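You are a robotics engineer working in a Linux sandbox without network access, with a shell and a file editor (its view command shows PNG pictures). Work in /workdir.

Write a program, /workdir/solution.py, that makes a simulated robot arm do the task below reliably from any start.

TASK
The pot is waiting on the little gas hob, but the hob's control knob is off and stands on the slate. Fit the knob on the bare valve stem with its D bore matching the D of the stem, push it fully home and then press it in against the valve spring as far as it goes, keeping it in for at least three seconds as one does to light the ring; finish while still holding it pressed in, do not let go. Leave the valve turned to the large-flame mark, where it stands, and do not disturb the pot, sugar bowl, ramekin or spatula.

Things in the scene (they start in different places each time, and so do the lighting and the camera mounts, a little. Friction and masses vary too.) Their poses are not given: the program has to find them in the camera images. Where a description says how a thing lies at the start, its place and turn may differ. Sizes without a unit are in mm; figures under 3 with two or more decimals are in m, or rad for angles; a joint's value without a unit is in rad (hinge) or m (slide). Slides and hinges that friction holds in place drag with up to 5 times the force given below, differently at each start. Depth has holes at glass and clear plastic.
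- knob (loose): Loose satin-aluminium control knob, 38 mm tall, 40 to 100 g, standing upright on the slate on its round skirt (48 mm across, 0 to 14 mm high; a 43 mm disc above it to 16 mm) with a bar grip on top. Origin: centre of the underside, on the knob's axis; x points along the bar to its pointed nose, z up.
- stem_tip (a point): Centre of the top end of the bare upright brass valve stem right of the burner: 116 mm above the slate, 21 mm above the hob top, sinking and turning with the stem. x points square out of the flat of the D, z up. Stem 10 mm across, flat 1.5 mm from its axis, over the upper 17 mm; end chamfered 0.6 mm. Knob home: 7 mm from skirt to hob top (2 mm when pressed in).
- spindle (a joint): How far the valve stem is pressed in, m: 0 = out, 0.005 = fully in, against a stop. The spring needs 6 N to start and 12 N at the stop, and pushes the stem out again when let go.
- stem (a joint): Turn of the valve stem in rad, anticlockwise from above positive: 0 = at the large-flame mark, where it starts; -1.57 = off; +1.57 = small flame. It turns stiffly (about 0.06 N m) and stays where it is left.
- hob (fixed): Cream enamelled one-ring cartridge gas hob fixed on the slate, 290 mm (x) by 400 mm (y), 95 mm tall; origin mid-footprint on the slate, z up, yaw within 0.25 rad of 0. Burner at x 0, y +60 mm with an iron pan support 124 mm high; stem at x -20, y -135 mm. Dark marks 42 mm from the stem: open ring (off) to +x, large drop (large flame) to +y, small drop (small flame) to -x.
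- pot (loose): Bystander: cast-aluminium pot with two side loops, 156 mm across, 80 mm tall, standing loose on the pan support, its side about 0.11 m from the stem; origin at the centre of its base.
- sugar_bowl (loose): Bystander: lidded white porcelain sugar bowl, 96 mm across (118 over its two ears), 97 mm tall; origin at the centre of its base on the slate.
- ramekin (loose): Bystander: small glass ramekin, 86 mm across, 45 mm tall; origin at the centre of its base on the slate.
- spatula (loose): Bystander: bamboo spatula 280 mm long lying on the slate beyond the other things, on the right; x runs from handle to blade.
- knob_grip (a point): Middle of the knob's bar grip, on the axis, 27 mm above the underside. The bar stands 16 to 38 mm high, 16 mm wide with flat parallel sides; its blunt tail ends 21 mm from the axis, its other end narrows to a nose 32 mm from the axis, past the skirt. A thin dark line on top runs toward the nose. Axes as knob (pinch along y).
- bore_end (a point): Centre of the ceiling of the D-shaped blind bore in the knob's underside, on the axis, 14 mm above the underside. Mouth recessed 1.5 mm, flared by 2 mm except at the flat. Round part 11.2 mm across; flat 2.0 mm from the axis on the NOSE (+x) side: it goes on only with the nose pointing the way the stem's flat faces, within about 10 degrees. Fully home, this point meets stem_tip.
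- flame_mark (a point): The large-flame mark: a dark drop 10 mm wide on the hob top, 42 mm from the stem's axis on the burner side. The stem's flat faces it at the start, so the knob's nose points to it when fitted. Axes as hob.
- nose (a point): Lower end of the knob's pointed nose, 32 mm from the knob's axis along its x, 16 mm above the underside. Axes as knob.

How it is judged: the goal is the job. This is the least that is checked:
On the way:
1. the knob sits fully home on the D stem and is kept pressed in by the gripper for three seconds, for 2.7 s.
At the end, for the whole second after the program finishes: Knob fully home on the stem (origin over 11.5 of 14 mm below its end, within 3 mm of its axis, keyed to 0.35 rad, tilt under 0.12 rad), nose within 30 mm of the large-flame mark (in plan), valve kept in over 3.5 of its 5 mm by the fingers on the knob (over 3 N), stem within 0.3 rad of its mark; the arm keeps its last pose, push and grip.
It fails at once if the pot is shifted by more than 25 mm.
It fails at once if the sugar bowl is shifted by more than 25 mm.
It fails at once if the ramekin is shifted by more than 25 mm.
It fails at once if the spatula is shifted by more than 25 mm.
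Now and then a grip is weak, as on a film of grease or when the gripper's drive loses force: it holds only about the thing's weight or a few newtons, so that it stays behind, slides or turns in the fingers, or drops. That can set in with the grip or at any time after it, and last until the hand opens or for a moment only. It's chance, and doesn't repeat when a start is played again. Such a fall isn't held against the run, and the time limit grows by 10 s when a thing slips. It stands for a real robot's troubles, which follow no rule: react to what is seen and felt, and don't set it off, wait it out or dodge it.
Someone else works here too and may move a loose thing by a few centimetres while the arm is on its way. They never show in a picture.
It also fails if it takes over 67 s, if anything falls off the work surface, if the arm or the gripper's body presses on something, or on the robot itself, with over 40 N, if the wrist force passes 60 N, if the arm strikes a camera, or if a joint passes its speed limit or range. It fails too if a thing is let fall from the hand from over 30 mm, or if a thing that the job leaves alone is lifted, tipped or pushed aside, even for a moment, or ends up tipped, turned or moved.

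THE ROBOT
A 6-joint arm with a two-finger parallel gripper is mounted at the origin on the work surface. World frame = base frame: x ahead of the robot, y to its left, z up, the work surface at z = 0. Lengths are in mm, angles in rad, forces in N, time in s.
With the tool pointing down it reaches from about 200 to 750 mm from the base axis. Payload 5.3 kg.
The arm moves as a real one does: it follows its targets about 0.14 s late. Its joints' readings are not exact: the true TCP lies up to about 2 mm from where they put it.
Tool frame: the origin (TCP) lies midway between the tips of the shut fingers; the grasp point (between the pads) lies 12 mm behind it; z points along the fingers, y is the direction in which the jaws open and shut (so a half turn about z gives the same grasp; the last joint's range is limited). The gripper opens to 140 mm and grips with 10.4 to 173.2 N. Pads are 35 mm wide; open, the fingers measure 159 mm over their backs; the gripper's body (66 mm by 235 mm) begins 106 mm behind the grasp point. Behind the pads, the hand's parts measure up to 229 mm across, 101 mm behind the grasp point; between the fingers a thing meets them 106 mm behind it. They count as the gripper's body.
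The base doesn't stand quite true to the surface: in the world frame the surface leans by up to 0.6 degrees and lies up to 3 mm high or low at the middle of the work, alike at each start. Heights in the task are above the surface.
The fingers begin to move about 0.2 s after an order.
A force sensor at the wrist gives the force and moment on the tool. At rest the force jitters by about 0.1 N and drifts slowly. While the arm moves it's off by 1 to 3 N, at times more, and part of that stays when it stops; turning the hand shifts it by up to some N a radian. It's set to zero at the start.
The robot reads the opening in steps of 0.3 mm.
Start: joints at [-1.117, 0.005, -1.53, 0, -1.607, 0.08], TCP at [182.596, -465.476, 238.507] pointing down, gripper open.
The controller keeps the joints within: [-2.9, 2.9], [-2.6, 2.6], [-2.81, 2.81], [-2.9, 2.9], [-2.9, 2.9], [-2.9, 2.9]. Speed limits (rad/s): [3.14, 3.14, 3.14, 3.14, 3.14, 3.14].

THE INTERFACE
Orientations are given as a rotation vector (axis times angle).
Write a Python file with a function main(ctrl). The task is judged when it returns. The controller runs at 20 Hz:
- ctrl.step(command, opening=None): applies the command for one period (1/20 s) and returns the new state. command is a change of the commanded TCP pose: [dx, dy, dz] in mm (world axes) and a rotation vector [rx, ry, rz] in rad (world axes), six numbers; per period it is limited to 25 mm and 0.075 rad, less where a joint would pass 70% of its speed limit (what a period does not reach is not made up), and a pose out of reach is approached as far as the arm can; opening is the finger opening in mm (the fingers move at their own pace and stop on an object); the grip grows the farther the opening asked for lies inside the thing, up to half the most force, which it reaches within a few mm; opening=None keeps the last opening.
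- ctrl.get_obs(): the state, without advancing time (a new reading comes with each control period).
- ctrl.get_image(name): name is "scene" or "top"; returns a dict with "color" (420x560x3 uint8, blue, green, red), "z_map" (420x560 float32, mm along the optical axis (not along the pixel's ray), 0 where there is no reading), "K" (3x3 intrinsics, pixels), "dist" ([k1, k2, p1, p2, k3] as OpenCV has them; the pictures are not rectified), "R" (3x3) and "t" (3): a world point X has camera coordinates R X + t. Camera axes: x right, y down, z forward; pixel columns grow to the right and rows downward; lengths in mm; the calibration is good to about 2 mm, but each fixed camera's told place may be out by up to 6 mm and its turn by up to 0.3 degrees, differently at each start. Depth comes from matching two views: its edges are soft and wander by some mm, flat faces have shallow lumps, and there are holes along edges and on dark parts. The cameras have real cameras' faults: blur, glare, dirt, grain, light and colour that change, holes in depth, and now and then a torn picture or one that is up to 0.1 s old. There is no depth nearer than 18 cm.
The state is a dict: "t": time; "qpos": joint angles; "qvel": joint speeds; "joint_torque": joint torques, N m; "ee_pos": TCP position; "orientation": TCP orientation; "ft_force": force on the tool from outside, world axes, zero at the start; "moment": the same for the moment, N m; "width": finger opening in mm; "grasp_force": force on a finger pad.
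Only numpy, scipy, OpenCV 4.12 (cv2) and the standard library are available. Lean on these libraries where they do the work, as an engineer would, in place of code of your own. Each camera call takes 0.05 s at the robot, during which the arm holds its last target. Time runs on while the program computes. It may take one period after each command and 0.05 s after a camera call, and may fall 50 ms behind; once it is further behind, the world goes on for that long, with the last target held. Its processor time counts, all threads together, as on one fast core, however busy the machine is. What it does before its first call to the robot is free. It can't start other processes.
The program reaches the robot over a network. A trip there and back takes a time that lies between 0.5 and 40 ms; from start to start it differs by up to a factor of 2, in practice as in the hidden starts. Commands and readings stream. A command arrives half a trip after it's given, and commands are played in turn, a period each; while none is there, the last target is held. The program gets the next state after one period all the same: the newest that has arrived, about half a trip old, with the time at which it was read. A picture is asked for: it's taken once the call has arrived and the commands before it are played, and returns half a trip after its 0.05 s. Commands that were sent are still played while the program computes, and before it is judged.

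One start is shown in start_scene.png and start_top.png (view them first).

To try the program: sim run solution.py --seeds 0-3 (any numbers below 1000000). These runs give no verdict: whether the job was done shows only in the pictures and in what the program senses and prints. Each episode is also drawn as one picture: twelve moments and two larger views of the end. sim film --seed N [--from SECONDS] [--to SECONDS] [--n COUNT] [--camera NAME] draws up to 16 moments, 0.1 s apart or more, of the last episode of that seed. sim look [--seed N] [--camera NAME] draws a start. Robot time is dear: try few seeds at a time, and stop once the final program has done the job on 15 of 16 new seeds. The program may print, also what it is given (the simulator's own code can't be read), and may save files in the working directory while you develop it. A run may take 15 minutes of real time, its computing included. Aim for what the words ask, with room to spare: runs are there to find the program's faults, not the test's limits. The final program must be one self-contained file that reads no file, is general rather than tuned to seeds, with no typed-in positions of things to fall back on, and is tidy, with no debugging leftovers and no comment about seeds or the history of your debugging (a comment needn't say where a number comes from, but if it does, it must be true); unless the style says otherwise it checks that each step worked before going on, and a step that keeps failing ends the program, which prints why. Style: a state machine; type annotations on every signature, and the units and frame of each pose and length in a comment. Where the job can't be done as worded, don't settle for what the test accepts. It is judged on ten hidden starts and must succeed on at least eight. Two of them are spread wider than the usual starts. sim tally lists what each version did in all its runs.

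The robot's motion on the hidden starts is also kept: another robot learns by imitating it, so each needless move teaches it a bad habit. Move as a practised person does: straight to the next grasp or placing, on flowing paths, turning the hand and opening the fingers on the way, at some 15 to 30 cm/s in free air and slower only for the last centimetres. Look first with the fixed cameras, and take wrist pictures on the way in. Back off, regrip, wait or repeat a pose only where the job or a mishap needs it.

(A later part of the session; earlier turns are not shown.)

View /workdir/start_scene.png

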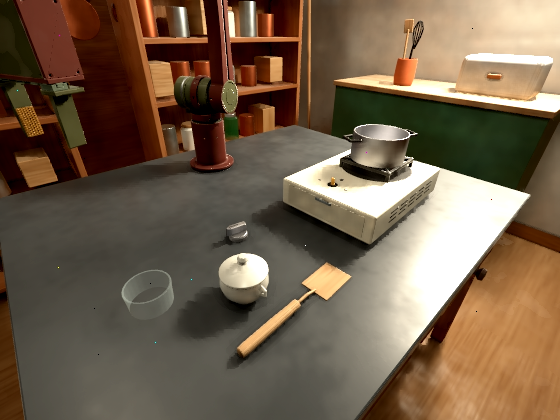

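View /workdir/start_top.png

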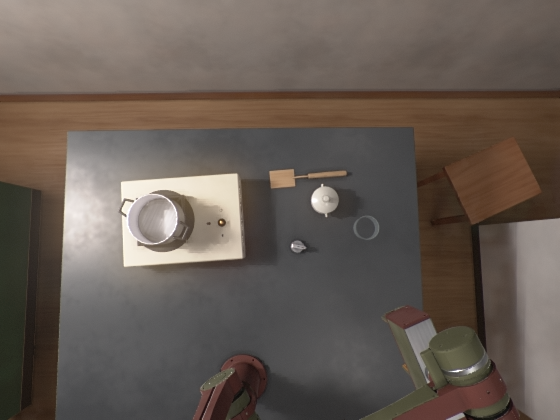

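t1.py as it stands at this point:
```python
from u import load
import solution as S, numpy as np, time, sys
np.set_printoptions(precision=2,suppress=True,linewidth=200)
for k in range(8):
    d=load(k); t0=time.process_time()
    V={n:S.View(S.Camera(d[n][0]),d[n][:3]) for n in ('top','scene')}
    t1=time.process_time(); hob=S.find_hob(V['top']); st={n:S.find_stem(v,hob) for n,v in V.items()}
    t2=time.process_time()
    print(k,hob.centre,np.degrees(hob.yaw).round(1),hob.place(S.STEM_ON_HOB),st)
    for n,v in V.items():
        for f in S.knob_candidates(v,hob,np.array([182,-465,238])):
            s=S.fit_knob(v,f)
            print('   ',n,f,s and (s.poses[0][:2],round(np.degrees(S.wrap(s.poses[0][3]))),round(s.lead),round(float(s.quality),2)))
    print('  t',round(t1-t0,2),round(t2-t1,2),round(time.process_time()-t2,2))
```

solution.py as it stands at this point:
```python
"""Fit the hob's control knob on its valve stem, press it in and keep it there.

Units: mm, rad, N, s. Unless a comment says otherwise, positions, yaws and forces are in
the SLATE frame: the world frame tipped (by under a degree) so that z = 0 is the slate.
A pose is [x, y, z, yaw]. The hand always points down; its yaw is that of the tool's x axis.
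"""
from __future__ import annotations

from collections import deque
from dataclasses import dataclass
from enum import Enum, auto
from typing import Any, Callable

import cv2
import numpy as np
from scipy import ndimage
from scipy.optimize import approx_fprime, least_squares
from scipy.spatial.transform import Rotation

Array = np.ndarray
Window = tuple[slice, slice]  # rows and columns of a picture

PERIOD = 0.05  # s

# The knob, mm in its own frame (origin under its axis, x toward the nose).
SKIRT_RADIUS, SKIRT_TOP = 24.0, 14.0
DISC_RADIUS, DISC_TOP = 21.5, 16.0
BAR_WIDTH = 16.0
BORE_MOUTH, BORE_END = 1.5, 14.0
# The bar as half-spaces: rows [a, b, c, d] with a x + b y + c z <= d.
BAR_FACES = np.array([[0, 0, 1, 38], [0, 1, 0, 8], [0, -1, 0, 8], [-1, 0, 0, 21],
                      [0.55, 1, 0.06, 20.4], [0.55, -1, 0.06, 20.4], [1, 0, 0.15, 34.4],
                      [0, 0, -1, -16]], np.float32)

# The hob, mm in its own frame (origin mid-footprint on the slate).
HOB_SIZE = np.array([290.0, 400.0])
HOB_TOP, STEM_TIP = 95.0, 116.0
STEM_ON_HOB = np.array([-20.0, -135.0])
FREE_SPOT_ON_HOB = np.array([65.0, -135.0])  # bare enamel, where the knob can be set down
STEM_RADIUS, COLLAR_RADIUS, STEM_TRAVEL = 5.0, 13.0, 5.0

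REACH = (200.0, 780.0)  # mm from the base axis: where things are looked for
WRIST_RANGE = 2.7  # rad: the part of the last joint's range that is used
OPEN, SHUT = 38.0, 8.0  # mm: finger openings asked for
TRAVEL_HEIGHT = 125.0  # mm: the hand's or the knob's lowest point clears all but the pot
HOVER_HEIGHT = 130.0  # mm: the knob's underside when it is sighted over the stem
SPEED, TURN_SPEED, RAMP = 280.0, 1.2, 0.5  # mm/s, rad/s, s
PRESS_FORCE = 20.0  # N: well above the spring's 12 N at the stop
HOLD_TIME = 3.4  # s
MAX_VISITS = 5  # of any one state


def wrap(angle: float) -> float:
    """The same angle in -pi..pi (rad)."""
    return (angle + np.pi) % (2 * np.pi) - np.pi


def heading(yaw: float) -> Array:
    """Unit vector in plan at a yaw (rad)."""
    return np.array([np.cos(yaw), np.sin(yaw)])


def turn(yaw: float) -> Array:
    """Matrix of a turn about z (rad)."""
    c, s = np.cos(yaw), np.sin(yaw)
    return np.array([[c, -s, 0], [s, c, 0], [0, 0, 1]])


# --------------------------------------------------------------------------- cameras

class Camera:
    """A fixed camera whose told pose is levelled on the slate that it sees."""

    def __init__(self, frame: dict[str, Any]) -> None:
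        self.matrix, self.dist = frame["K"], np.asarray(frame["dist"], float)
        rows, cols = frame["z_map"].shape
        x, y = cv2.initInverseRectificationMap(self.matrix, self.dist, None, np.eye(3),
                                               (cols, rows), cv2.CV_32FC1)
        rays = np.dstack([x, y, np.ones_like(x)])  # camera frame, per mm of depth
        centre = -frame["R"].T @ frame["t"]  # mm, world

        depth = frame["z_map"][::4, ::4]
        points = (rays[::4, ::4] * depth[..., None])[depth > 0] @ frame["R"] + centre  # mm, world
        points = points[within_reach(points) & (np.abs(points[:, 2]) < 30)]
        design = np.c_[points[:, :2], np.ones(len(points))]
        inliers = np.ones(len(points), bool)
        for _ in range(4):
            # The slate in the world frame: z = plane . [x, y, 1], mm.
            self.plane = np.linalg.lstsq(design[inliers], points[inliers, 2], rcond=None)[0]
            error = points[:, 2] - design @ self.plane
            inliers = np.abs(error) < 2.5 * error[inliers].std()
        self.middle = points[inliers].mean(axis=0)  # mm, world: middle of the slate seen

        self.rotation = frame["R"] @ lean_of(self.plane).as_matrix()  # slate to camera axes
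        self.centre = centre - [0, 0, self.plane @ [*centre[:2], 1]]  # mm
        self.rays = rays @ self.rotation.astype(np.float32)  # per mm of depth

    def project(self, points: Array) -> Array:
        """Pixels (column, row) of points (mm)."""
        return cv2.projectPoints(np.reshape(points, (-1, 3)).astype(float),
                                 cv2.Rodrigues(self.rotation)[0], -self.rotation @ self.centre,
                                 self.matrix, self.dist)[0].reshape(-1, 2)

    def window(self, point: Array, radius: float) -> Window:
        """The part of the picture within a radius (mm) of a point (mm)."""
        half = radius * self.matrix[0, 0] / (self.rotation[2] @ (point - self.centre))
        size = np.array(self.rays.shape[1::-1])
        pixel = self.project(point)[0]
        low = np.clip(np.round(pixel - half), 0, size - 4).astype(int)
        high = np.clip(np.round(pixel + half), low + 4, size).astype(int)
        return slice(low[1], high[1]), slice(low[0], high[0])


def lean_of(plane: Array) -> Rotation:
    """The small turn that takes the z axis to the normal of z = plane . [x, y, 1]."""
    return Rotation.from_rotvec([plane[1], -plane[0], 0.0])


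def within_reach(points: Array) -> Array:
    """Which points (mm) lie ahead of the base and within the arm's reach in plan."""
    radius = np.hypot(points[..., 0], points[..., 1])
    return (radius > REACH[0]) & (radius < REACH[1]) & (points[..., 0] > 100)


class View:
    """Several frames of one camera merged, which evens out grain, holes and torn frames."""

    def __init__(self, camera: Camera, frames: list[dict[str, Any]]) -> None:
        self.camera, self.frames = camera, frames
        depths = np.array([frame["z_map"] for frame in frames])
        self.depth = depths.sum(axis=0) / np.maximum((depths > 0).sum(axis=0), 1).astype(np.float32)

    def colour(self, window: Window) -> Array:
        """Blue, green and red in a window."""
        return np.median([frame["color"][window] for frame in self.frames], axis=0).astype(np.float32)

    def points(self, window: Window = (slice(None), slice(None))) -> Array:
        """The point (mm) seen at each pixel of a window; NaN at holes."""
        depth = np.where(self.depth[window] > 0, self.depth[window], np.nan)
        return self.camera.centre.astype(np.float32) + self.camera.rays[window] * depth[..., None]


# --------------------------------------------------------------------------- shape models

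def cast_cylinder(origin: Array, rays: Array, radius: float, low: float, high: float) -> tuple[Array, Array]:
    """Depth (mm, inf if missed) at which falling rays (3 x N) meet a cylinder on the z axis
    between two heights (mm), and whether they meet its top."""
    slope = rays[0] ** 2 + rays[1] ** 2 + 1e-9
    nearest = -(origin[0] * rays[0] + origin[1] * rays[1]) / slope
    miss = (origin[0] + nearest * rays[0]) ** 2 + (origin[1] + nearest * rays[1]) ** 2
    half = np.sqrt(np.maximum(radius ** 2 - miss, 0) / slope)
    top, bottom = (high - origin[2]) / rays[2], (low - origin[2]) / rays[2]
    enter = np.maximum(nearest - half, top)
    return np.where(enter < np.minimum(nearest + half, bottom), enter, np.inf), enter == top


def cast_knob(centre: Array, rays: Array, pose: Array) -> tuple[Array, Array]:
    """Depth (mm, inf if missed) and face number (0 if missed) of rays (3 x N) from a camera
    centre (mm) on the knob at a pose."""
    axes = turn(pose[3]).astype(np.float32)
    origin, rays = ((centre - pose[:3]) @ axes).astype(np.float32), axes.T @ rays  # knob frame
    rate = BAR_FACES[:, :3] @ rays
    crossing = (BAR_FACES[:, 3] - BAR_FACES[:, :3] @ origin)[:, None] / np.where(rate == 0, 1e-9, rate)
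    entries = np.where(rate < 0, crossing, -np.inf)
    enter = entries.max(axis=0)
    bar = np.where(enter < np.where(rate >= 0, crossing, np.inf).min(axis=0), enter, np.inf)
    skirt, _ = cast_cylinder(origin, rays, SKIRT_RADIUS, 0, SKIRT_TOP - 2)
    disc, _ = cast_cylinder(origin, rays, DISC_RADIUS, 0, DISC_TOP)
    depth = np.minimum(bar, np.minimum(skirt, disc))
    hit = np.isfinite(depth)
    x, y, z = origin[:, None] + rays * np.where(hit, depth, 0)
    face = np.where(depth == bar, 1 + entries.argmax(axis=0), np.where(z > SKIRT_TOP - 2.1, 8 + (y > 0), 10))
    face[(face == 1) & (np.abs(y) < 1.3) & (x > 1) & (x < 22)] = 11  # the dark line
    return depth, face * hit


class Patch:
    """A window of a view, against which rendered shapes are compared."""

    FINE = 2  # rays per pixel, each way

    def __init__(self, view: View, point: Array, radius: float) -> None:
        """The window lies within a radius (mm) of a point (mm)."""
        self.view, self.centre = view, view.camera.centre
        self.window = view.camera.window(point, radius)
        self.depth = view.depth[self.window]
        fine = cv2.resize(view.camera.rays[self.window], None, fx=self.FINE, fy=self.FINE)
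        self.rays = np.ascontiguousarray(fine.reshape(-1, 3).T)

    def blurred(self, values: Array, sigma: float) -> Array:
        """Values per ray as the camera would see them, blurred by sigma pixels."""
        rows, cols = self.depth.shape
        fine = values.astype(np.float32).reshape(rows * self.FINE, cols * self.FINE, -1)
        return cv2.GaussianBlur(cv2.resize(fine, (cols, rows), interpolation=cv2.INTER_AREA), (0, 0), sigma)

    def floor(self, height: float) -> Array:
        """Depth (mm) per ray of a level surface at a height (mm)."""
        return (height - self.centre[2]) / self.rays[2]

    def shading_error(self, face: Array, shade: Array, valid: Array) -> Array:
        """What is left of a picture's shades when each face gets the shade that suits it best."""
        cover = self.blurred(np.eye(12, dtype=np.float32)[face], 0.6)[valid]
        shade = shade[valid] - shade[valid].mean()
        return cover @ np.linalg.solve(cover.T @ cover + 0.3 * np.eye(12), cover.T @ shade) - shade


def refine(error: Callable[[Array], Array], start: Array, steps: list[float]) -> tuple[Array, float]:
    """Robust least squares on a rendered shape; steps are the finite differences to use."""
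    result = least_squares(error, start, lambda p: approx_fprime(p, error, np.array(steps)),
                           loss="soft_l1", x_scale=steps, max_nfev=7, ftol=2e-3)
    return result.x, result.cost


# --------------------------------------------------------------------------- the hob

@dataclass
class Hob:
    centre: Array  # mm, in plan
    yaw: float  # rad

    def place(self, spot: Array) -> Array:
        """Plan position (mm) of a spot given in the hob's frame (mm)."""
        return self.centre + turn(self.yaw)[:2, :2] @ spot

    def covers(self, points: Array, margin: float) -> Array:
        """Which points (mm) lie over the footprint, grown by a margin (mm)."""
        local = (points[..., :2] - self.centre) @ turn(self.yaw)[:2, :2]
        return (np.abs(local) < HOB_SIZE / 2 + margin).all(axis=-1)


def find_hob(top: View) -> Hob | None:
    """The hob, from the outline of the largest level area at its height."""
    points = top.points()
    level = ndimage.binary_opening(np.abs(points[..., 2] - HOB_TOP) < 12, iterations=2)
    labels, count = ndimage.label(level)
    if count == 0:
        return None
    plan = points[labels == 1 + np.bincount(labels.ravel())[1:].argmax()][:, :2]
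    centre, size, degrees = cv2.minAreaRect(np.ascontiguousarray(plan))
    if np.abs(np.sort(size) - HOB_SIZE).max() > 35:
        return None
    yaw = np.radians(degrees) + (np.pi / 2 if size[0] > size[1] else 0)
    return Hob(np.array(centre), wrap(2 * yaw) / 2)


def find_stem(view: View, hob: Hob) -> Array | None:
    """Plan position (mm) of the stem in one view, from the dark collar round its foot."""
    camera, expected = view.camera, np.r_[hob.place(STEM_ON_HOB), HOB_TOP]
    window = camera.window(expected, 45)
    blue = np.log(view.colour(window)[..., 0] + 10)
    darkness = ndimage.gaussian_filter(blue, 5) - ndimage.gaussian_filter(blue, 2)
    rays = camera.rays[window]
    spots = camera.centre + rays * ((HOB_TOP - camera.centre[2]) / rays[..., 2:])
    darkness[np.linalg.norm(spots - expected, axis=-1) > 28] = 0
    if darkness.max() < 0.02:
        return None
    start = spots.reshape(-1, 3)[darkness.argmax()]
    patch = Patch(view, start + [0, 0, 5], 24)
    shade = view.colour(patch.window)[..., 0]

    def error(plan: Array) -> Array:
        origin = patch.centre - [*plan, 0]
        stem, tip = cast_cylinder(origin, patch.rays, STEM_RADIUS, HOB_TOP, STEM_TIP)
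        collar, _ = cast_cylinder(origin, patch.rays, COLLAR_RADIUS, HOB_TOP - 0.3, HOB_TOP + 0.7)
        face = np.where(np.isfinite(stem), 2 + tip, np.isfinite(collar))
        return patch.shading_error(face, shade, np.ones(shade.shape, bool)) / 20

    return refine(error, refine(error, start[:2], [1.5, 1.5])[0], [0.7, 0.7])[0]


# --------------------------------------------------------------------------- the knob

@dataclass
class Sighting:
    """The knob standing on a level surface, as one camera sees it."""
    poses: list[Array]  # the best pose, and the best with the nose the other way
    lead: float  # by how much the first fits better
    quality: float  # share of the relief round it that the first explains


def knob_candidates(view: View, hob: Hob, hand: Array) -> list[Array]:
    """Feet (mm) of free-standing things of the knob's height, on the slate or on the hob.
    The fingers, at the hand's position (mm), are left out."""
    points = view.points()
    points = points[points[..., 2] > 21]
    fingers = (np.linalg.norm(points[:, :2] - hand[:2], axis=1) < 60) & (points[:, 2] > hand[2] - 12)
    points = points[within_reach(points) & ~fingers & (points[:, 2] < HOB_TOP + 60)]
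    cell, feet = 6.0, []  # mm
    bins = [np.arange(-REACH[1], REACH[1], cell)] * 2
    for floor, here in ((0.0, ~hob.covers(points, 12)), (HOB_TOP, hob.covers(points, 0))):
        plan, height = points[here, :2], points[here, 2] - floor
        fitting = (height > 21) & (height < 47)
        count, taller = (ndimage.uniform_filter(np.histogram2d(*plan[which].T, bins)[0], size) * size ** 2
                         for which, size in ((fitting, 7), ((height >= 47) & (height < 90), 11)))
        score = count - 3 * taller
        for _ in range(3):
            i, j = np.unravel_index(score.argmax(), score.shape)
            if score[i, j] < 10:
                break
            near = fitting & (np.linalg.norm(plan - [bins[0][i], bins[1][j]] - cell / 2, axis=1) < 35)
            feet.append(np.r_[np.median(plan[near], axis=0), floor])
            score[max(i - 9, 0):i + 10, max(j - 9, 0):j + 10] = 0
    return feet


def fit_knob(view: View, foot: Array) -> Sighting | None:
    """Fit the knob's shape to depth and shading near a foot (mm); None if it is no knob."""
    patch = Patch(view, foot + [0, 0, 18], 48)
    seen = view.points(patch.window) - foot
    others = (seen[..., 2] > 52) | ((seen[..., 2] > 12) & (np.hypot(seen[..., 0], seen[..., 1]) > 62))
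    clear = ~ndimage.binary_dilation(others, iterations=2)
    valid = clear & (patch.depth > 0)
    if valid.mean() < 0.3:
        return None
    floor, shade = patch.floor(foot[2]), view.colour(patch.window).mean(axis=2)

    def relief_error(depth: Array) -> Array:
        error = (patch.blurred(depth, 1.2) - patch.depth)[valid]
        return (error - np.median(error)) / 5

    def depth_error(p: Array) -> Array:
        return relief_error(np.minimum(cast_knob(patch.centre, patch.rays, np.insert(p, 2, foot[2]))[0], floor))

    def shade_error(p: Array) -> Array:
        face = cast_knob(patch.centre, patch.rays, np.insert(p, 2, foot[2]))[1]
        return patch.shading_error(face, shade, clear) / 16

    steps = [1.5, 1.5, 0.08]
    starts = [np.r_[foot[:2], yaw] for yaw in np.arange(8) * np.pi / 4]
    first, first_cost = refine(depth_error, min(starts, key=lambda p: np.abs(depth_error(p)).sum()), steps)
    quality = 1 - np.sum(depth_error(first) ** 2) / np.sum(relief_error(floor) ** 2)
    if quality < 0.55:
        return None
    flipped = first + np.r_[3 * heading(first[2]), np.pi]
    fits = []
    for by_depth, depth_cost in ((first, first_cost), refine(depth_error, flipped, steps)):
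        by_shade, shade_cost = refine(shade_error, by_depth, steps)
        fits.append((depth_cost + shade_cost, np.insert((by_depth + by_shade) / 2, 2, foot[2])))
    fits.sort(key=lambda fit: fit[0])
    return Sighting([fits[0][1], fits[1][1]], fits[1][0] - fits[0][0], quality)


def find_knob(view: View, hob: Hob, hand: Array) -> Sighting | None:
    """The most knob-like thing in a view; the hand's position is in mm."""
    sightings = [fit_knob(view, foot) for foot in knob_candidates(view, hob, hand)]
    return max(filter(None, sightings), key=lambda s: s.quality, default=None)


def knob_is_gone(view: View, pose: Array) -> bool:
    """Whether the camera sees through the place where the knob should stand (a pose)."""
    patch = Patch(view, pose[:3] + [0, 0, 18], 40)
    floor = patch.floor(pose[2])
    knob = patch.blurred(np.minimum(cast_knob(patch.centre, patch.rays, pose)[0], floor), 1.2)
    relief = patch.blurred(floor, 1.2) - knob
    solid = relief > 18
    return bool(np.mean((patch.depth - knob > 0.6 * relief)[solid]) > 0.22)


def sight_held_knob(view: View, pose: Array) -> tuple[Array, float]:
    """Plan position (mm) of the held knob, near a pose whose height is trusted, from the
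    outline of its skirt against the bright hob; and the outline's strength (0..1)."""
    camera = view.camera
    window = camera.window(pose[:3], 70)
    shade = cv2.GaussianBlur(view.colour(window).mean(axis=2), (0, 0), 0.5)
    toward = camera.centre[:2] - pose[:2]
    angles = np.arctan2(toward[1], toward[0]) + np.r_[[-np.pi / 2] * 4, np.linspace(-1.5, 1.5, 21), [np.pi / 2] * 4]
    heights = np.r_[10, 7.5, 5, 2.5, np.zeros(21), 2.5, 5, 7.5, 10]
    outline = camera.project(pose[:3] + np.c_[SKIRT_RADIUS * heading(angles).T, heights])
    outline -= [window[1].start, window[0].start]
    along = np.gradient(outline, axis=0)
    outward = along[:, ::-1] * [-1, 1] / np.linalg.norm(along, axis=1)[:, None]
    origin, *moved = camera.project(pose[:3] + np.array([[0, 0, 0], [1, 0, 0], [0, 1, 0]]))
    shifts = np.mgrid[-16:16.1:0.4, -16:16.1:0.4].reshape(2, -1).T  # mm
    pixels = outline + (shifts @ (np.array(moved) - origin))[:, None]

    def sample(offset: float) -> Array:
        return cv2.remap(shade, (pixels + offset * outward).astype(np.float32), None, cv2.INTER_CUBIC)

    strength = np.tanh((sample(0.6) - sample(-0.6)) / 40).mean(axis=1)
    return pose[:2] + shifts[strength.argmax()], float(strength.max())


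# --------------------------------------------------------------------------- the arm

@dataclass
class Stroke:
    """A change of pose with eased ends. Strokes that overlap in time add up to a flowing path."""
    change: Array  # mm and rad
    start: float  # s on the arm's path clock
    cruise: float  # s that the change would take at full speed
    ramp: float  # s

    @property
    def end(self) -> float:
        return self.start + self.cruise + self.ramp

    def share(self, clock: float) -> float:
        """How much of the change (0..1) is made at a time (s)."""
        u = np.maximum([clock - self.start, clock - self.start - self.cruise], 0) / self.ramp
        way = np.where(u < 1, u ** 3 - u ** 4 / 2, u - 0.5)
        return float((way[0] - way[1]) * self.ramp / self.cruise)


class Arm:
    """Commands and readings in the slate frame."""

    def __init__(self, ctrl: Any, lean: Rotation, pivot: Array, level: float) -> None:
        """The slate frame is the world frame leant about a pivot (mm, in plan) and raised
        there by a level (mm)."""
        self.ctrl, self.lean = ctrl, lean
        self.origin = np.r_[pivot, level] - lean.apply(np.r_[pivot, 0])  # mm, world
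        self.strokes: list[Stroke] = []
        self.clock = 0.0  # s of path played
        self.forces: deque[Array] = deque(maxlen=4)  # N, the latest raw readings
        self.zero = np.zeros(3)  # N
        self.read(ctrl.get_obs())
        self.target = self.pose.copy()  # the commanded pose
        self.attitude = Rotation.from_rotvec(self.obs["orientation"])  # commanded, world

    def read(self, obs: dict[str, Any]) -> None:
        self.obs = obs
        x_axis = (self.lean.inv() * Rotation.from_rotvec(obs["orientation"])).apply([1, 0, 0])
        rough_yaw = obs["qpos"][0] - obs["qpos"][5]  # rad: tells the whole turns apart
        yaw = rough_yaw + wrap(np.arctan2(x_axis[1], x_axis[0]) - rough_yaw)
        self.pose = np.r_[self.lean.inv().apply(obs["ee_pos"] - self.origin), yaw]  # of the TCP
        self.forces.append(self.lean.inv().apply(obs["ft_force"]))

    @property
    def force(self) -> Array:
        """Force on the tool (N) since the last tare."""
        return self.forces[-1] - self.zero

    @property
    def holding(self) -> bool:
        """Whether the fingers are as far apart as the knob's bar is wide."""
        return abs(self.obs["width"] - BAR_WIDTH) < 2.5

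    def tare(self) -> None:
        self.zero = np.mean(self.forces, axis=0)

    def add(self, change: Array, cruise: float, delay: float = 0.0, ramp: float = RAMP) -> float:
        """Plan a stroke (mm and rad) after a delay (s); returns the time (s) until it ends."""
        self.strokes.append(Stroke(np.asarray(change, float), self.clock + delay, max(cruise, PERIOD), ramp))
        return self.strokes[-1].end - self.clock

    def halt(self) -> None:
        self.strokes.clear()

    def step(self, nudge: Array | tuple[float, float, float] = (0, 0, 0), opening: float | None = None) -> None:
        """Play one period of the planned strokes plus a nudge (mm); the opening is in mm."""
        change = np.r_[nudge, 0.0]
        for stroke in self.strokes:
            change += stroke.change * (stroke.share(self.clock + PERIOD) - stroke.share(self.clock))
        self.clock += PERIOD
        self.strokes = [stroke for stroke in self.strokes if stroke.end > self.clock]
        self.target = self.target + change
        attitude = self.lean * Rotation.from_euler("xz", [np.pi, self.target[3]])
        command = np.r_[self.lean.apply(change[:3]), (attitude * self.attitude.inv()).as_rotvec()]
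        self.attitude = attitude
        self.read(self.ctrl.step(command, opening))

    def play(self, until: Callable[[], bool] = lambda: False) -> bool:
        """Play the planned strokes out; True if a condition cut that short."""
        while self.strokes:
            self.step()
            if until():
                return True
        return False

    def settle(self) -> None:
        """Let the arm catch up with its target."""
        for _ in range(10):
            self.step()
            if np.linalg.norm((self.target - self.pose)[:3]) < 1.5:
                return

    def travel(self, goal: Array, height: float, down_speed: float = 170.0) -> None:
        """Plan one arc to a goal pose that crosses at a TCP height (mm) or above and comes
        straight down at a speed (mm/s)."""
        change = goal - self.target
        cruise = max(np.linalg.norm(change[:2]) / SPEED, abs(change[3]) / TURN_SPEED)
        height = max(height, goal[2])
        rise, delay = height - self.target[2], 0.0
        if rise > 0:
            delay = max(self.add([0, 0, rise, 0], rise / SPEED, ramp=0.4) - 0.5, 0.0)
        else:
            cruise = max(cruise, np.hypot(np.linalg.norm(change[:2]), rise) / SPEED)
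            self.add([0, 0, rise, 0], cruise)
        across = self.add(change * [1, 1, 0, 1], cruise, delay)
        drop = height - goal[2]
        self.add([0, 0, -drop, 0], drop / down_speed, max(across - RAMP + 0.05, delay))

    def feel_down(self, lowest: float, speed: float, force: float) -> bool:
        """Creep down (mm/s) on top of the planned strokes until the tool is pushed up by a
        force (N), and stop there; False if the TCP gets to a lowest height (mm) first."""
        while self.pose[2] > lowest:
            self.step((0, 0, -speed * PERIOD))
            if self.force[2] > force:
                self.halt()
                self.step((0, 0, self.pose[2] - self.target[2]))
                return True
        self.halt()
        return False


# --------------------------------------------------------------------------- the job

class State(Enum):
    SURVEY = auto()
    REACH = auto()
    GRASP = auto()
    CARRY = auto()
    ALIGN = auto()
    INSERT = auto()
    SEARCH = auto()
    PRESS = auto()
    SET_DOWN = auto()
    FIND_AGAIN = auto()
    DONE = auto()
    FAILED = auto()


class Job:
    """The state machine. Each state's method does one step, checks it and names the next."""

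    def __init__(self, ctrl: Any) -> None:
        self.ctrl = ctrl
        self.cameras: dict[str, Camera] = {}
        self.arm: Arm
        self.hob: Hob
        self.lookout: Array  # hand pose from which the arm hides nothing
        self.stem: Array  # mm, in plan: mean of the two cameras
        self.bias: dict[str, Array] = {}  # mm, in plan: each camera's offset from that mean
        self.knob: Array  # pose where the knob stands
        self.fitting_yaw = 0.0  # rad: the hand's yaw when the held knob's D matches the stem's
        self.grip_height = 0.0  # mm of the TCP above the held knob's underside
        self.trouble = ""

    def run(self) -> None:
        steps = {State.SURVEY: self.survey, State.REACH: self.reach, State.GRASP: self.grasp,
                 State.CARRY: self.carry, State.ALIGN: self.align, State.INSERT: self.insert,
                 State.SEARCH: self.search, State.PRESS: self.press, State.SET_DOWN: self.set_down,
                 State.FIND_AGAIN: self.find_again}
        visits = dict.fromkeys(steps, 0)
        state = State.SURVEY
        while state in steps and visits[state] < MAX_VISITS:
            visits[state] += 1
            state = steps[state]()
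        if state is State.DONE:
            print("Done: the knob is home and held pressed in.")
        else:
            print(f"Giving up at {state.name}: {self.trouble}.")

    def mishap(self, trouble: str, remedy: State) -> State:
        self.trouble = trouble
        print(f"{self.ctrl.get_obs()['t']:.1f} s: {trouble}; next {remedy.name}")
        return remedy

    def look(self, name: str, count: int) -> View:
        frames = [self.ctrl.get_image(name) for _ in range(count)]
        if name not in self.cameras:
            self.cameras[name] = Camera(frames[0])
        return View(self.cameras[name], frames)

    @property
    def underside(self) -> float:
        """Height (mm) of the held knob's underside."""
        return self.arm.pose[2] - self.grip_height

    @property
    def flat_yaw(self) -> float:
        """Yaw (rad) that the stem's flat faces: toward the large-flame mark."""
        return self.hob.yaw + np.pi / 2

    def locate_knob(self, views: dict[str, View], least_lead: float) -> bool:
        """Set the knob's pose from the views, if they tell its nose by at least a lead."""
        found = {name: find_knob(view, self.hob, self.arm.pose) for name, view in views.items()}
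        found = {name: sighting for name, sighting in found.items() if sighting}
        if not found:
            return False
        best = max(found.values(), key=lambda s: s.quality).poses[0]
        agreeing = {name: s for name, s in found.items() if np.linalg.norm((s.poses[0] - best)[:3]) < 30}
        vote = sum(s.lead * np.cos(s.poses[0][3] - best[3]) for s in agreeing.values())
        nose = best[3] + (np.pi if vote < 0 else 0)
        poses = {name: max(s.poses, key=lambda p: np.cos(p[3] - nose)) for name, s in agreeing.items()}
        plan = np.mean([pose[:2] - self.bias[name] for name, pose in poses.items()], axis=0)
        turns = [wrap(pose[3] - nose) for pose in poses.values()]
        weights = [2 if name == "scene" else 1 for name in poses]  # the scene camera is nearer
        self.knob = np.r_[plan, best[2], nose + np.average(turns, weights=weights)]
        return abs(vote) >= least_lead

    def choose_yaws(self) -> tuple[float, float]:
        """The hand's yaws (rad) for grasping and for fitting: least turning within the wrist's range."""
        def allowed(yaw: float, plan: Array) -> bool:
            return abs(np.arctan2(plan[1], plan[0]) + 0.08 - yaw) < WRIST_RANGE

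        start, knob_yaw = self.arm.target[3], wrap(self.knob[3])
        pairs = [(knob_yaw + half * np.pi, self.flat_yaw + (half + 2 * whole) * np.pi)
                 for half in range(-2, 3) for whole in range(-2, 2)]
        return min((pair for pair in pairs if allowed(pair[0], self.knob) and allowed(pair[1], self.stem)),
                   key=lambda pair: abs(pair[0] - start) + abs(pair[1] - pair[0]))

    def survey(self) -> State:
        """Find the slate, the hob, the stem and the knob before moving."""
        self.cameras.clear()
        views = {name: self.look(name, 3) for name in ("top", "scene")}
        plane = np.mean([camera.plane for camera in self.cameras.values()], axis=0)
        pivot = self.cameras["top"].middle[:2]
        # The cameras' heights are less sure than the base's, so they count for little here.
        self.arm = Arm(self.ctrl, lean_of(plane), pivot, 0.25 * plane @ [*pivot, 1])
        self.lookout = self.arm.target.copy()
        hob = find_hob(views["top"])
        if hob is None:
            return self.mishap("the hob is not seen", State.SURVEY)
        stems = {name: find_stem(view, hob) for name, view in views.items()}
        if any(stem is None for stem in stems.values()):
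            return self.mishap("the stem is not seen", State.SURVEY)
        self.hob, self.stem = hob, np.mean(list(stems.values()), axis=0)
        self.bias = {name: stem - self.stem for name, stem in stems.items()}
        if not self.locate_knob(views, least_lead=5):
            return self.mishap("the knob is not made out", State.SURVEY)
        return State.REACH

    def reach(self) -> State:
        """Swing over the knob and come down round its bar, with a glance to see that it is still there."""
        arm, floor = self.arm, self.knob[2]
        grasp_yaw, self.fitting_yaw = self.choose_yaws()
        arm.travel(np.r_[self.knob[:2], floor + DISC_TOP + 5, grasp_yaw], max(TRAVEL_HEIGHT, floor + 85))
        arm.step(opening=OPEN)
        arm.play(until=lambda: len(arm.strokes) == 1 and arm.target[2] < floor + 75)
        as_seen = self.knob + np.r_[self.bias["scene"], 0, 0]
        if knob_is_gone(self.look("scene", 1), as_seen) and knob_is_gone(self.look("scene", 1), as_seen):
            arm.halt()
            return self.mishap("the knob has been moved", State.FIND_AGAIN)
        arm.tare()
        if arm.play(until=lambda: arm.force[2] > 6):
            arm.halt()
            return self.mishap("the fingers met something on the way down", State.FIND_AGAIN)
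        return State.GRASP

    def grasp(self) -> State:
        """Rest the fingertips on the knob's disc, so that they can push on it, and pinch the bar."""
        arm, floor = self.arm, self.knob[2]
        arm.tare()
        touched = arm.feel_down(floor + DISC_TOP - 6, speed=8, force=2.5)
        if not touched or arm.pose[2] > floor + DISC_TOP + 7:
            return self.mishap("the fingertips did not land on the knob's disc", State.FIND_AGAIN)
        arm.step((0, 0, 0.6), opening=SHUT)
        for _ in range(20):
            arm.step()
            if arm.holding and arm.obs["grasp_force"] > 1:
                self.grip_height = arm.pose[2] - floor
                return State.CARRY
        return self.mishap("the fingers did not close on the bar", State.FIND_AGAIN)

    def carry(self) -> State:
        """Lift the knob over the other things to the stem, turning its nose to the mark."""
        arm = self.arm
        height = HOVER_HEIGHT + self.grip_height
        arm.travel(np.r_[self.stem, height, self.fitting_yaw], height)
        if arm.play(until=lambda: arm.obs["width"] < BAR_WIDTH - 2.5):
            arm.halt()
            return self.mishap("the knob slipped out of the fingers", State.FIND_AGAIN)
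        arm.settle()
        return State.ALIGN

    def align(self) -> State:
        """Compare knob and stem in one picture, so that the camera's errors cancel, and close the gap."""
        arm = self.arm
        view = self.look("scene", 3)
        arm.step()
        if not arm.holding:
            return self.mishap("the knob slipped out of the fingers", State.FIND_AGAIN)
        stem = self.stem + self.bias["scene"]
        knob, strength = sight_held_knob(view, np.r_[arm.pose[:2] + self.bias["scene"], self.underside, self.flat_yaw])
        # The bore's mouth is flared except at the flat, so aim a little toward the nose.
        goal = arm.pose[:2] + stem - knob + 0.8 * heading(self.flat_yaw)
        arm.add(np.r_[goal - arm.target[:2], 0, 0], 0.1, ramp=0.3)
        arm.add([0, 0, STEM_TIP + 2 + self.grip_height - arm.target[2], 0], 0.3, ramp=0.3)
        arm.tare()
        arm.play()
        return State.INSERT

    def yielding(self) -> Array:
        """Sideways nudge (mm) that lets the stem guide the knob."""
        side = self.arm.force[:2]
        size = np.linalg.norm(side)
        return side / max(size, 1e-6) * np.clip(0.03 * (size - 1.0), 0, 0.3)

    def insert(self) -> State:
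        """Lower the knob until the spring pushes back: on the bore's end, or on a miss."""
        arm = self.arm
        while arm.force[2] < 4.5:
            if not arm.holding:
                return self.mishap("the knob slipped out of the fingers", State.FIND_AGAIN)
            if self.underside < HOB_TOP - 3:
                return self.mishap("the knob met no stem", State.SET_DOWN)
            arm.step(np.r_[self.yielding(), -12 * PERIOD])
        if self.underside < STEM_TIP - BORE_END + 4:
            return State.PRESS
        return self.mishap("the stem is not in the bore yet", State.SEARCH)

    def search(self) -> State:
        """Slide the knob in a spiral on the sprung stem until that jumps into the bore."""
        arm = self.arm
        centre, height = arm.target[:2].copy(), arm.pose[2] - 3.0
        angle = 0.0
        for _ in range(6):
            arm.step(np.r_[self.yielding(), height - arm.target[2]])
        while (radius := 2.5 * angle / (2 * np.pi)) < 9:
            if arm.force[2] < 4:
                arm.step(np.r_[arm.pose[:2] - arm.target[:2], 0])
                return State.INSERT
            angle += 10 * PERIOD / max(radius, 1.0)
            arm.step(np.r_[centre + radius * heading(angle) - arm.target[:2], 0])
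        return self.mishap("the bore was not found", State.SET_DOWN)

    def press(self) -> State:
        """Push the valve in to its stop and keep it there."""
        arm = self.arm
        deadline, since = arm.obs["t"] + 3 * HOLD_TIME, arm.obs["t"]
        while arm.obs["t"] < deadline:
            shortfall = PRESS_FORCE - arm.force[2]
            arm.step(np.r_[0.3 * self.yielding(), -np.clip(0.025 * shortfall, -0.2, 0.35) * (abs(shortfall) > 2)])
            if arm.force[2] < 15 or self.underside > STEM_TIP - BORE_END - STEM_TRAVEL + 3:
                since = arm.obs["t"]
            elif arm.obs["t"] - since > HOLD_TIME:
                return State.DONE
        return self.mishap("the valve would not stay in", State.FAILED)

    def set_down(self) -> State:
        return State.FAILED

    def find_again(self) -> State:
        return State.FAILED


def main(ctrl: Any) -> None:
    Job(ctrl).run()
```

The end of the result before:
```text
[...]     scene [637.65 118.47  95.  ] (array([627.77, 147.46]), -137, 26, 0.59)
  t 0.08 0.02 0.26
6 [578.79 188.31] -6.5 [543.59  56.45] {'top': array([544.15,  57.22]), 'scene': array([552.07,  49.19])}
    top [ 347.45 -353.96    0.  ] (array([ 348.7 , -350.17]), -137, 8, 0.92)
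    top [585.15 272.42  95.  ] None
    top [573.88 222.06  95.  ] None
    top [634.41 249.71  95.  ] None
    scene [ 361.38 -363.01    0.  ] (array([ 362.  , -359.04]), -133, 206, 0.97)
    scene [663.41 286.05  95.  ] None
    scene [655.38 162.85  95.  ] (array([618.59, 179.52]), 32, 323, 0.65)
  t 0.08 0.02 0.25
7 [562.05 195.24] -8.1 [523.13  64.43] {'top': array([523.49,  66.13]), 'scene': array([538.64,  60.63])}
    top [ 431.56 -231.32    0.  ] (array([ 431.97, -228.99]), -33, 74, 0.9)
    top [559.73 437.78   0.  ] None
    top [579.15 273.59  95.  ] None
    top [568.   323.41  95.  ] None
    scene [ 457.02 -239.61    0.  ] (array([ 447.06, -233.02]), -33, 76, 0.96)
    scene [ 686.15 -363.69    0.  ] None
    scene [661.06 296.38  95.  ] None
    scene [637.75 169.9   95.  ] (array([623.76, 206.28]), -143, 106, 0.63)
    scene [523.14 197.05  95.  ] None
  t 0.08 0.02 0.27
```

```bash
cd /workdir; python3 - <<'E'
s=open('solution.py').read()
a=s.index('class Camera:'); b=s.index('    def project(')
s=s[:a]+'''def within_reach(points: Array) -> Array:
    """Which points (mm) lie ahead of the base and within the arm's reach in plan."""
    radius = np.hypot(points[..., 0], points[..., 1])
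    return (radius > REACH[0]) & (radius < REACH[1]) & (points[..., 0] > 100)


def pixel_rays(frame: Frame) -> Array:
    """Each pixel's ray in camera axes, per mm of depth."""
    x, y = cv2.initInverseRectificationMap(frame["K"], np.asarray(frame["dist"], float), None, np.eye(3),
                                           frame["z_map"].shape[::-1], cv2.CV_32FC1)
    return np.dstack([x, y, np.ones_like(x)])


def fit_slate(frame: Frame) -> Array:
    """The slate as one frame shows it: z = plane . [x, y, 1] (mm, world)."""
    depth = frame["z_map"][::4, ::4]
    points = ((pixel_rays(frame)[::4, ::4] * depth[..., None])[depth > 0] - frame["t"]) @ frame["R"]
    points = points[within_reach(points) & (np.abs(points[:, 2]) < 30)]
    design = np.c_[points[:, :2], np.ones(len(points))]
    inliers = np.ones(len(points), bool)
    for _ in range(4):
        plane = np.linalg.lstsq(design[inliers], points[inliers, 2], rcond=None)[0]
        error = points[:, 2] - design @ plane
        inliers = np.abs(error) < 2.5 * error[inliers].std()
    return plane


def lean_of(plane: Array) -> Rotation:
    """The small turn that takes the z axis to the normal of z = plane . [x, y, 1]."""
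    return Rotation.from_rotvec([plane[1], -plane[0], 0.0])


class Slate:
    """The slate frame within the world frame, from the planes that the cameras see."""

    def __init__(self, planes: list[Array]) -> None:
        plane = np.mean(planes, axis=0)
        middle = np.array([np.mean(REACH), 0.0, 0.0])  # mm, world
        # The cameras' heights are less sure than the base's, so they count for little here.
        level = 0.25 * plane @ [*middle[:2], 1]
        self.lean = lean_of(plane)  # slate axes to world axes
        self.origin = middle + [0, 0, level] - self.lean.apply(middle)  # mm, world

    def from_world(self, point: Array) -> Array:
        """A world point (mm) in the slate frame."""
        return self.lean.inv().apply(point - self.origin)


class Camera:
    """A fixed camera whose told tilt and height are put right by the slate plane that it sees."""

    def __init__(self, frame: Frame, plane: Array, slate: Slate) -> None:
        self.matrix, self.dist = frame["K"], np.asarray(frame["dist"], float)
        told = -frame["R"].T @ frame["t"]  # mm, world
        self.centre = np.r_[slate.from_world(told)[:2], told[2] - plane @ [*told[:2], 1]]  # mm
        self.rotation = frame["R"] @ lean_of(plane).as_matrix()  # slate axes to camera axes
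        self.rays = pixel_rays(frame) @ self.rotation.astype(np.float32)  # per mm of depth

'''+s[b:]
a=s.index('def lean_of(plane',s.index('def window')); b=s.index('class View:')
s=s[:a]+s[b:]
s=s.replace('frames: list[dict[str, Any]]','frames: list[Frame]').replace('Array = np.ndarray\n','Array = np.ndarray\nFrame = dict[str, Any]  # as ctrl.get_image returns it\n')
a=s.index('    def __init__(self, ctrl: Any, lean'); b=s.index('        self.strokes: list')
s=s[:a]+'''    def __init__(self, ctrl: Any, slate: Slate) -> None:
        self.ctrl, self.slate, self.lean = ctrl, slate, slate.lean
'''+s[b:]
s=s.replace('self.lean.inv().apply(obs["ee_pos"] - self.origin)','self.slate.from_world(obs["ee_pos"])')
a=s.index('        frames = [self.ctrl.get_image(name)'); b=s.index('    @property\n    def underside')
s=s[:a]+'''        return View(self.cameras[name], [self.ctrl.get_image(name) for _ in range(count)])

'''+s[b:]
a=s.index('        self.cameras.clear()'); b=s.index('        self.lookout = self.arm')
s=s[:a]+'''        frames = {name: [self.ctrl.get_image(name) for _ in range(3)] for name in ("top", "scene")}
        planes = {name: fit_slate(frames[name][0]) for name in frames}
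        slate = Slate(list(planes.values()))
        self.cameras = {name: Camera(frames[name][0], planes[name], slate) for name in frames}
        views = {name: View(self.cameras[name], frames[name]) for name in frames}
        self.arm = Arm(self.ctrl, slate)
'''+s[b:]
s=s.replace('''    for floor, here in ((0.0, ~hob.covers(points, 12)), (HOB_TOP, hob.covers(points, 0))):''','''    off_burner = np.linalg.norm(points[:, :2] - hob.place(BURNER_ON_HOB), axis=1) > BURNER_RADIUS
    for floor, here in ((0.0, ~hob.covers(points, 12)), (HOB_TOP, hob.covers(points, 0) & off_burner)):''')
s=s.replace('FREE_SPOT_ON_HOB =','BURNER_ON_HOB, BURNER_RADIUS = np.array([0.0, 60.0]), 125.0  # holds the pot and its support\nFREE_SPOT_ON_HOB =')
s=s.replace('quality < 0.55','quality < 0.75')
a=s.index('    def set_down('); b=s.index('def main(')
s=s[:a]+'''    def set_down(self) -> State:
        """Stand the knob on the hob top beside the stem, to take a fresh grip."""
        arm = self.arm
        goal = np.r_[self.hob.place(FREE_SPOT_ON_HOB), HOB_TOP + 12 + self.grip_height, arm.target[3]]
        arm.travel(goal, HOVER_HEIGHT + 8 + self.grip_height, down_speed=60)
        arm.play()
        arm.settle()
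        arm.tare()
        if arm.holding and not arm.feel_down(HOB_TOP + DISC_TOP - 5, speed=12, force=3):
            return self.mishap("the knob did not come to stand on the hob", State.FAILED)
        arm.step(opening=OPEN)
        for _ in range(8):
            arm.step()
        self.knob = np.r_[goal[:2], HOB_TOP, self.flat_yaw]
        return State.FIND_AGAIN

    def find_again(self) -> State:
        """Lift the open hand clear and look; draw it aside only if the scene camera alone won't do."""
        arm = self.arm
        arm.step(opening=OPEN)
        rise = self.knob[2] + 75 - arm.target[2]
        if rise > 15:
            arm.add([0, 0, rise, 0], rise / SPEED, ramp=0.4)
        arm.play()
        arm.settle()
        if self.locate_knob({"scene": self.look("scene", 2)}, least_lead=30):
            return State.REACH
        arm.travel(self.lookout, self.lookout[2])
        arm.play()
        for _ in range(3):
            if self.locate_knob({name: self.look(name, 3) for name in self.cameras}, least_lead=5):
                return State.REACH
        return self.mishap("the knob is not seen standing upright within reach", State.FAILED)


'''+s[b:]
open('solution.py','w').write(s)
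t=open('t1.py').read()
t=t.replace("V={n:S.View(S.Camera(d[n][0]),d[n][:3]) for n in ('top','scene')}","pl={n:S.fit_slate(d[n][0]) for n in ('top','scene')}; sl=S.Slate(list(pl.values())); V={n:S.View(S.Camera(d[n][0],pl[n],sl),d[n][:3]) for n in pl}")
open('t1.py','w').write(t)
E
OMP_NUM_THREADS=1 OPENBLAS_NUM_THREADS=1 python3 t1.py
cat > wrap.txt <<'E'


# ---- development wrapper
import pickle, glob, os
DEV = {}
class Spy:
    def __init__(s, c): s.c=c; s.log=[]; s.pics=[]; s.state=''; s.job=None
    def get_obs(s): return s.c.get_obs()
    def get_image(s, n):
        im=s.c.get_image(n); s.pics.append((s.state,n,s.c.get_obs(),im)); return im
    def step(s, cmd, opening=None):
        o=s.c.step(cmd,opening); a=s.job.arm
        s.log.append((s.state,a.target.copy(),a.zero.copy(),o)); return o
def main(ctrl):
    np.set_printoptions(precision=1,suppress=True,linewidth=200)
    spy=Spy(ctrl); job=Job(spy); spy.job=job; notes=[]
    for n in [x.name.lower() for x in State if hasattr(Job,x.name.lower())]:
        def mk(n,f):
            def g():
                spy.state=n
                if n in DEV: DEV[n](job)
                r=f(); a=job.arm
                notes.append((n,dict(pose=a.pose.copy(),gh=job.grip_height,knob=getattr(job,'knob',None))))
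                print(f"{ctrl.get_obs()['t']:5.2f} {n:10s} pose {a.pose} F {a.force} w {a.obs['width']:.1f} g {a.obs['grasp_force']:.0f} under {job.underside:.1f}", (job.knob[:3],round(np.degrees(wrap(job.knob[3]))),job.stem,job.bias['scene']) if n in('survey','find_again') and hasattr(job,'knob') else '')
                return r
            return g
        setattr(job,n,mk(n,getattr(job,n)))
    try: job.run()
    finally:
        k=len(glob.glob('/workdir/d/run*.pkl')); print('run',k)
        pickle.dump(dict(log=spy.log,pics=spy.pics[:36],notes=notes),open(f'/workdir/d/run{k}.pkl','wb'))
E
cat > go.sh <<'E'
cat solution.py wrap.txt $2 > dev.py; sim run dev.py --seeds $1
E
sh go.sh 0-2
```

```text
0 [581.39 129.61] -14.9 [527.3    4.31] {'top': array([530.13,   3.97]), 'scene': array([524.9 ,  -0.83])}
    top [ 538.79 -359.06    0.  ] (array([ 535.37, -358.85]), -21, 72, 0.94)
    top [693.96 -75.48   0.  ] None
    top [709.92 -13.83   0.  ] None
    scene [ 539.44 -366.45    0.  ] (array([ 530.32, -363.62]), -18, 258, 0.95)
  t 0.17 0.03 0.17
1 [562.   133.38] -12.2 [513.83   5.69] {'top': array([514.41,   7.01]), 'scene': array([509.1 ,   3.67])}
    top [ 506.21 -323.48    0.  ] (array([ 507.27, -320.72]), 165, 42, 0.91)
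    top [503.3 376.9   0. ] None
    top [654.16 353.72   0.  ] None
    scene [ 509.31 -326.37    0.  ] (array([ 503.64, -323.87]), 168, 89, 0.98)
  t 0.17 0.02 0.15
2 [594.64 149.16] -13.0 [544.78  22.12] {'top': array([545.51,  23.89]), 'scene': array([546.83,  23.02])}
    top [ 599.52 -158.08    0.  ] (array([ 599.88, -157.33]), -90, 37, 0.94)
    scene [ 607.55 -167.17    0.  ] (array([ 603.03, -161.42]), -87, 109, 0.98)
    scene [ 453.13 -352.88    0.  ] None
  t 0.16 0.03 0.16
3 [545.17 117.66] 1.4 [528.46 -17.78] {'top': array([532.81, -14.96]), 'scene': array([529.5 , -11.48])}
    top [ 445.95 -242.64    0.  ] (array([ 445.48, -245.92]), 92, 53, 0.93)
    top [702.85 224.39   0.  ] None
    scene [ 446.72 -244.47    0.  ] (array([ 443.87, -246.31]), 93, 105, 0.97)
  t 0.16 0.02 0.12
4 [569.91 199.7 ] 12.9 [580.59  63.65] {'top': array([578.57,  65.66]), 'scene': array([580.74,  58.93])}
    top [ 669.24 -232.74    0.  ] (array([ 671.4 , -234.94]), 107, 35, 0.88)
    top [757.79 116.76   0.  ] None
    scene [ 680.01 -250.19    0.  ] (array([ 676.87, -246.95]), 105, 101, 0.97)
  t 0.16 0.02 0.17
5 [570.06 133.74] -4.2 [540.28   0.55] {'top': array([542.33,   0.76]), 'scene': array([544.63,  -0.98])}
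    top [ 552.65 -325.84    0.  ] (array([ 551.98, -327.06]), 41, 74, 0.92)
    scene [ 561.36 -328.75    0.  ] (array([ 557.04, -330.02]), 50, 336, 0.95)
  t 0.16 0.02 0.15
6 [586.82 179.05] -6.5 [551.62  47.2 ] {'top': array([552.17,  47.97]), 'scene': array([554.93,  45.89])}
    top [ 355.48 -363.22    0.  ] (array([ 356.72, -359.42]), -137, 8, 0.92)
    scene [ 364.34 -365.96    0.  ] (array([ 364.79, -362.16]), -133, 210, 0.97)
  t 0.15 0.02 0.13
7 [571.46 186.89] -8.1 [532.55  56.09] {'top': array([532.91,  57.79]), 'scene': array([541.82,  57.81])}
    top [ 440.98 -239.67    0.  ] (array([ 441.26, -237.4 ]), -33, 73, 0.9)
    scene [ 459.87 -242.3     0.  ] (array([ 449.86, -235.85]), -34, 76, 0.96)
  t 0.16 0.03 0.12
seed 0: ran (21.04 s, 0.35 s of it while the program computed)
  peaks (forces smoothed over 0.04 s; joint_speed as a share of its limit): {'wrist_N': 24.06, 'joint_speed': 0.25}
  printed:
     0.88 survey     pose [ 183.6 -466.3  237.5   -1.2] F [-0.1 -0.1 -0.1] w 140.2 g 0 under 237.5 (array([ 532.8, -360.7,    0. ]), -19, array([527.8,   1.7]), array([-2.6, -2.5]))
     3.52 reach      pose [ 532.7 -360.8   24.3   -0.3] F [-1.1 -0.5 -1.4] w 37.9 g 0 under 24.3 
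     5.08 grasp      pose [ 532.7 -361.9   13.7   -0.3] F [ 1.4  1.5 15.9] w 17.6 g 9 under 0.0 
     7.53 carry      pose [527.5   0.9 142.8   1.3] F [ 0.3 -0.4  0.4] w 15.9 g 86 under 129.2 
     8.50 align      pose [529.4   1.5 136.3   1.3] F [ 0.1 -0.3 -0. ] w 15.9 g 86 under 122.6 
    9.2 s: the stem is not in the bore yet; next SEARCH
     9.15 insert     pose [528.9  -0.2 126.8   1.3] F [-1.3 -0.   6. ] w 15.9 g 87 under 113.1 
    13.95 search     pose [526.5   1.9 119.8   1.3] F [ 2.2 14.4  2.4] w 15.9 g 88 under 106.1 
    14.30 insert     pose [526.6   2.  119.5   1.3] F [-2.2 14.   4.8] w 15.9 g 88 under 105.8 
    19.70 press      pose [526.4   2.4 109.4   1.3] F [ 0.8  1.3 17.2] w 15.9 g 91 under 95.7 
    Done: the knob is home and held pressed in.
    run 1
seed 1: ran (36.64 s, 0.42 s of it while the program computed)
  peaks (forces smoothed over 0.04 s; joint_speed as a share of its limit): {'wrist_N': 22.96, 'joint_speed': 0.24}
  printed:
     0.86 survey     pose [ 184.3 -465.8  239.2   -1.2] F [ 0.   0.  -0.1] w 140.2 g 0 under 239.2 (array([ 673.2, -241.1,    0. ]), 105, array([579.2,  61.9]), array([ 2.4, -3.5]))
     4.09 reach      pose [ 673.1 -241.3   23.9   -1.3] F [ 0.  -0.5 -1.7] w 37.9 g 0 under 23.9 
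     5.64 grasp      pose [ 673.5 -241.7   13.6   -1.3] F [ 3.6  1.4 18.5] w 16.2 g 15 under 0.0 
     7.79 carry      pose [579.3  60.9 143.4  -1.3] F [ 0.2 -0.2  0.9] w 15.6 g 92 under 129.8 
     8.75 align      pose [580.7  58.7 136.3  -1.3] F [ 0.4 -0.2 -0.4] w 15.6 g 92 under 122.7 
    9.4 s: the stem is not in the bore yet; next SEARCH
     9.40 insert     pose [580.4  56.9 126.4  -1.3] F [-0.7 -0.   4.8] w 15.6 g 93 under 112.8 
    19.9 s: the bore was not found; next SET_DOWN
    19.95 search     pose [572.9  53.9 121.2  -1.3] F [ 0.   3.  17.8] w 15.6 g 94 under 107.6 
    23.35 set_down   pose [663.   82.9 107.   -1.3] F [1.9 0.4 3.9] w 37.3 g 1 under 93.4 
    24.57 find_again pose [662.6  82.5 168.8  -1.3] F [ 0.2 -0.3  1. ] w 37.9 g 0 under 155.2 (array([662.1,  78.4,  95. ]), 107, array([579.2,  61.9]), array([ 2.4, -3.5]))
    25.66 reach      pose [662.3  78.6 121.9  -1.3] F [-0.4 -0.2 -2.7] w 37.9 g 0 under 108.3 
    27.41 grasp      pose [662.7  78.5 107.1  -1.3] F [ 5.1  9.  12.8] w 16.2 g 17 under 95.0 
    28.46 carry      pose [578.8  61.8 140.8  -1.3] F [-0.1 -0.1  0.2] w 15.6 g 89 under 128.7 
    29.36 align      pose [579.9  60.7 134.8  -1.3] F [ 0.1  0.1 -0.1] w 15.6 g 89 under 122.6 
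    30.96 insert     pose [579.6  60.1 113.8  -1.3] F [-1.   0.   5.9] w 15.6 g 90 under 101.7 
    35.31 press      pose [580.3  60.2 108.7  -1.3] F [-2.6 -0.3 22.8] w 15.6 g 92 under 96.5 
    Done: the knob is home and held pressed in.
    run 2
seed 2: ran (17.1 s, 0.41 s of it while the program computed)
  peaks (forces smoothed over 0.04 s; joint_speed as a share of its limit): {'wrist_N': 23.83, 'joint_speed': 0.54}; upsets: ['knob was moved 19 mm at 2.1 s']
  printed:
     0.78 survey     pose [ 184.8 -466.1  239.7   -1.2] F [ 0.  -0.  -0.1] w 140.2 g 0 under 239.7 (array([ 505.8, -322.4,    0. ]), 168, array([511.1,   5.4]), array([-2.8, -1.4]))
    2.9 s: the knob has been moved; next FIND_AGAIN
     2.89 reach      pose [ 508.2 -323.7  100.9   -0.2] F [1.8 0.6 0.1] w 37.9 g 0 under 100.9 
     3.44 find_again pose [ 506.4 -322.9   70.3   -0.2] F [ 0.  -0.   0.1] w 37.9 g 0 under 70.3 (array([ 522.3, -330.7,    0. ]), 169, array([511.1,   5.4]), array([-2.8, -1.4]))
     4.88 reach      pose [ 522.  -330.8   24.1   -0.2] F [-0.3  0.3 -2.8] w 37.9 g 0 under 24.1 
     6.38 grasp      pose [ 522.4 -331.6   14.1   -0.2] F [1.3 1.1 9.1] w 16.2 g 7 under 0.0 
     8.78 carry      pose [510.7   5.1 142.9  -1.8] F [-0.3 -0.5 -0.2] w 15.6 g 87 under 128.8 
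     9.67 align      pose [509.   -1.7 135.   -1.8] F [-0.1  0.   0.1] w 15.6 g 87 under 120.9 
    11.37 insert     pose [507.7  -3.  114.5  -1.8] F [-4.6  0.5  6. ] w 15.6 g 88 under 100.4 
    15.77 press      pose [507.5  -3.  109.5  -1.8] F [ 0.   0.9 18.6] w 15.6 g 88 under 95.4 
    Done: the knob is home and held pressed in.
    run 0
seed 0 drawn, picture: /workdir/pics/film_13_0.png
seed 1 drawn, picture: /workdir/pics/film_13_1.png
seed 2 drawn, picture: /workdir/pics/film_13_2.png
3 run
```

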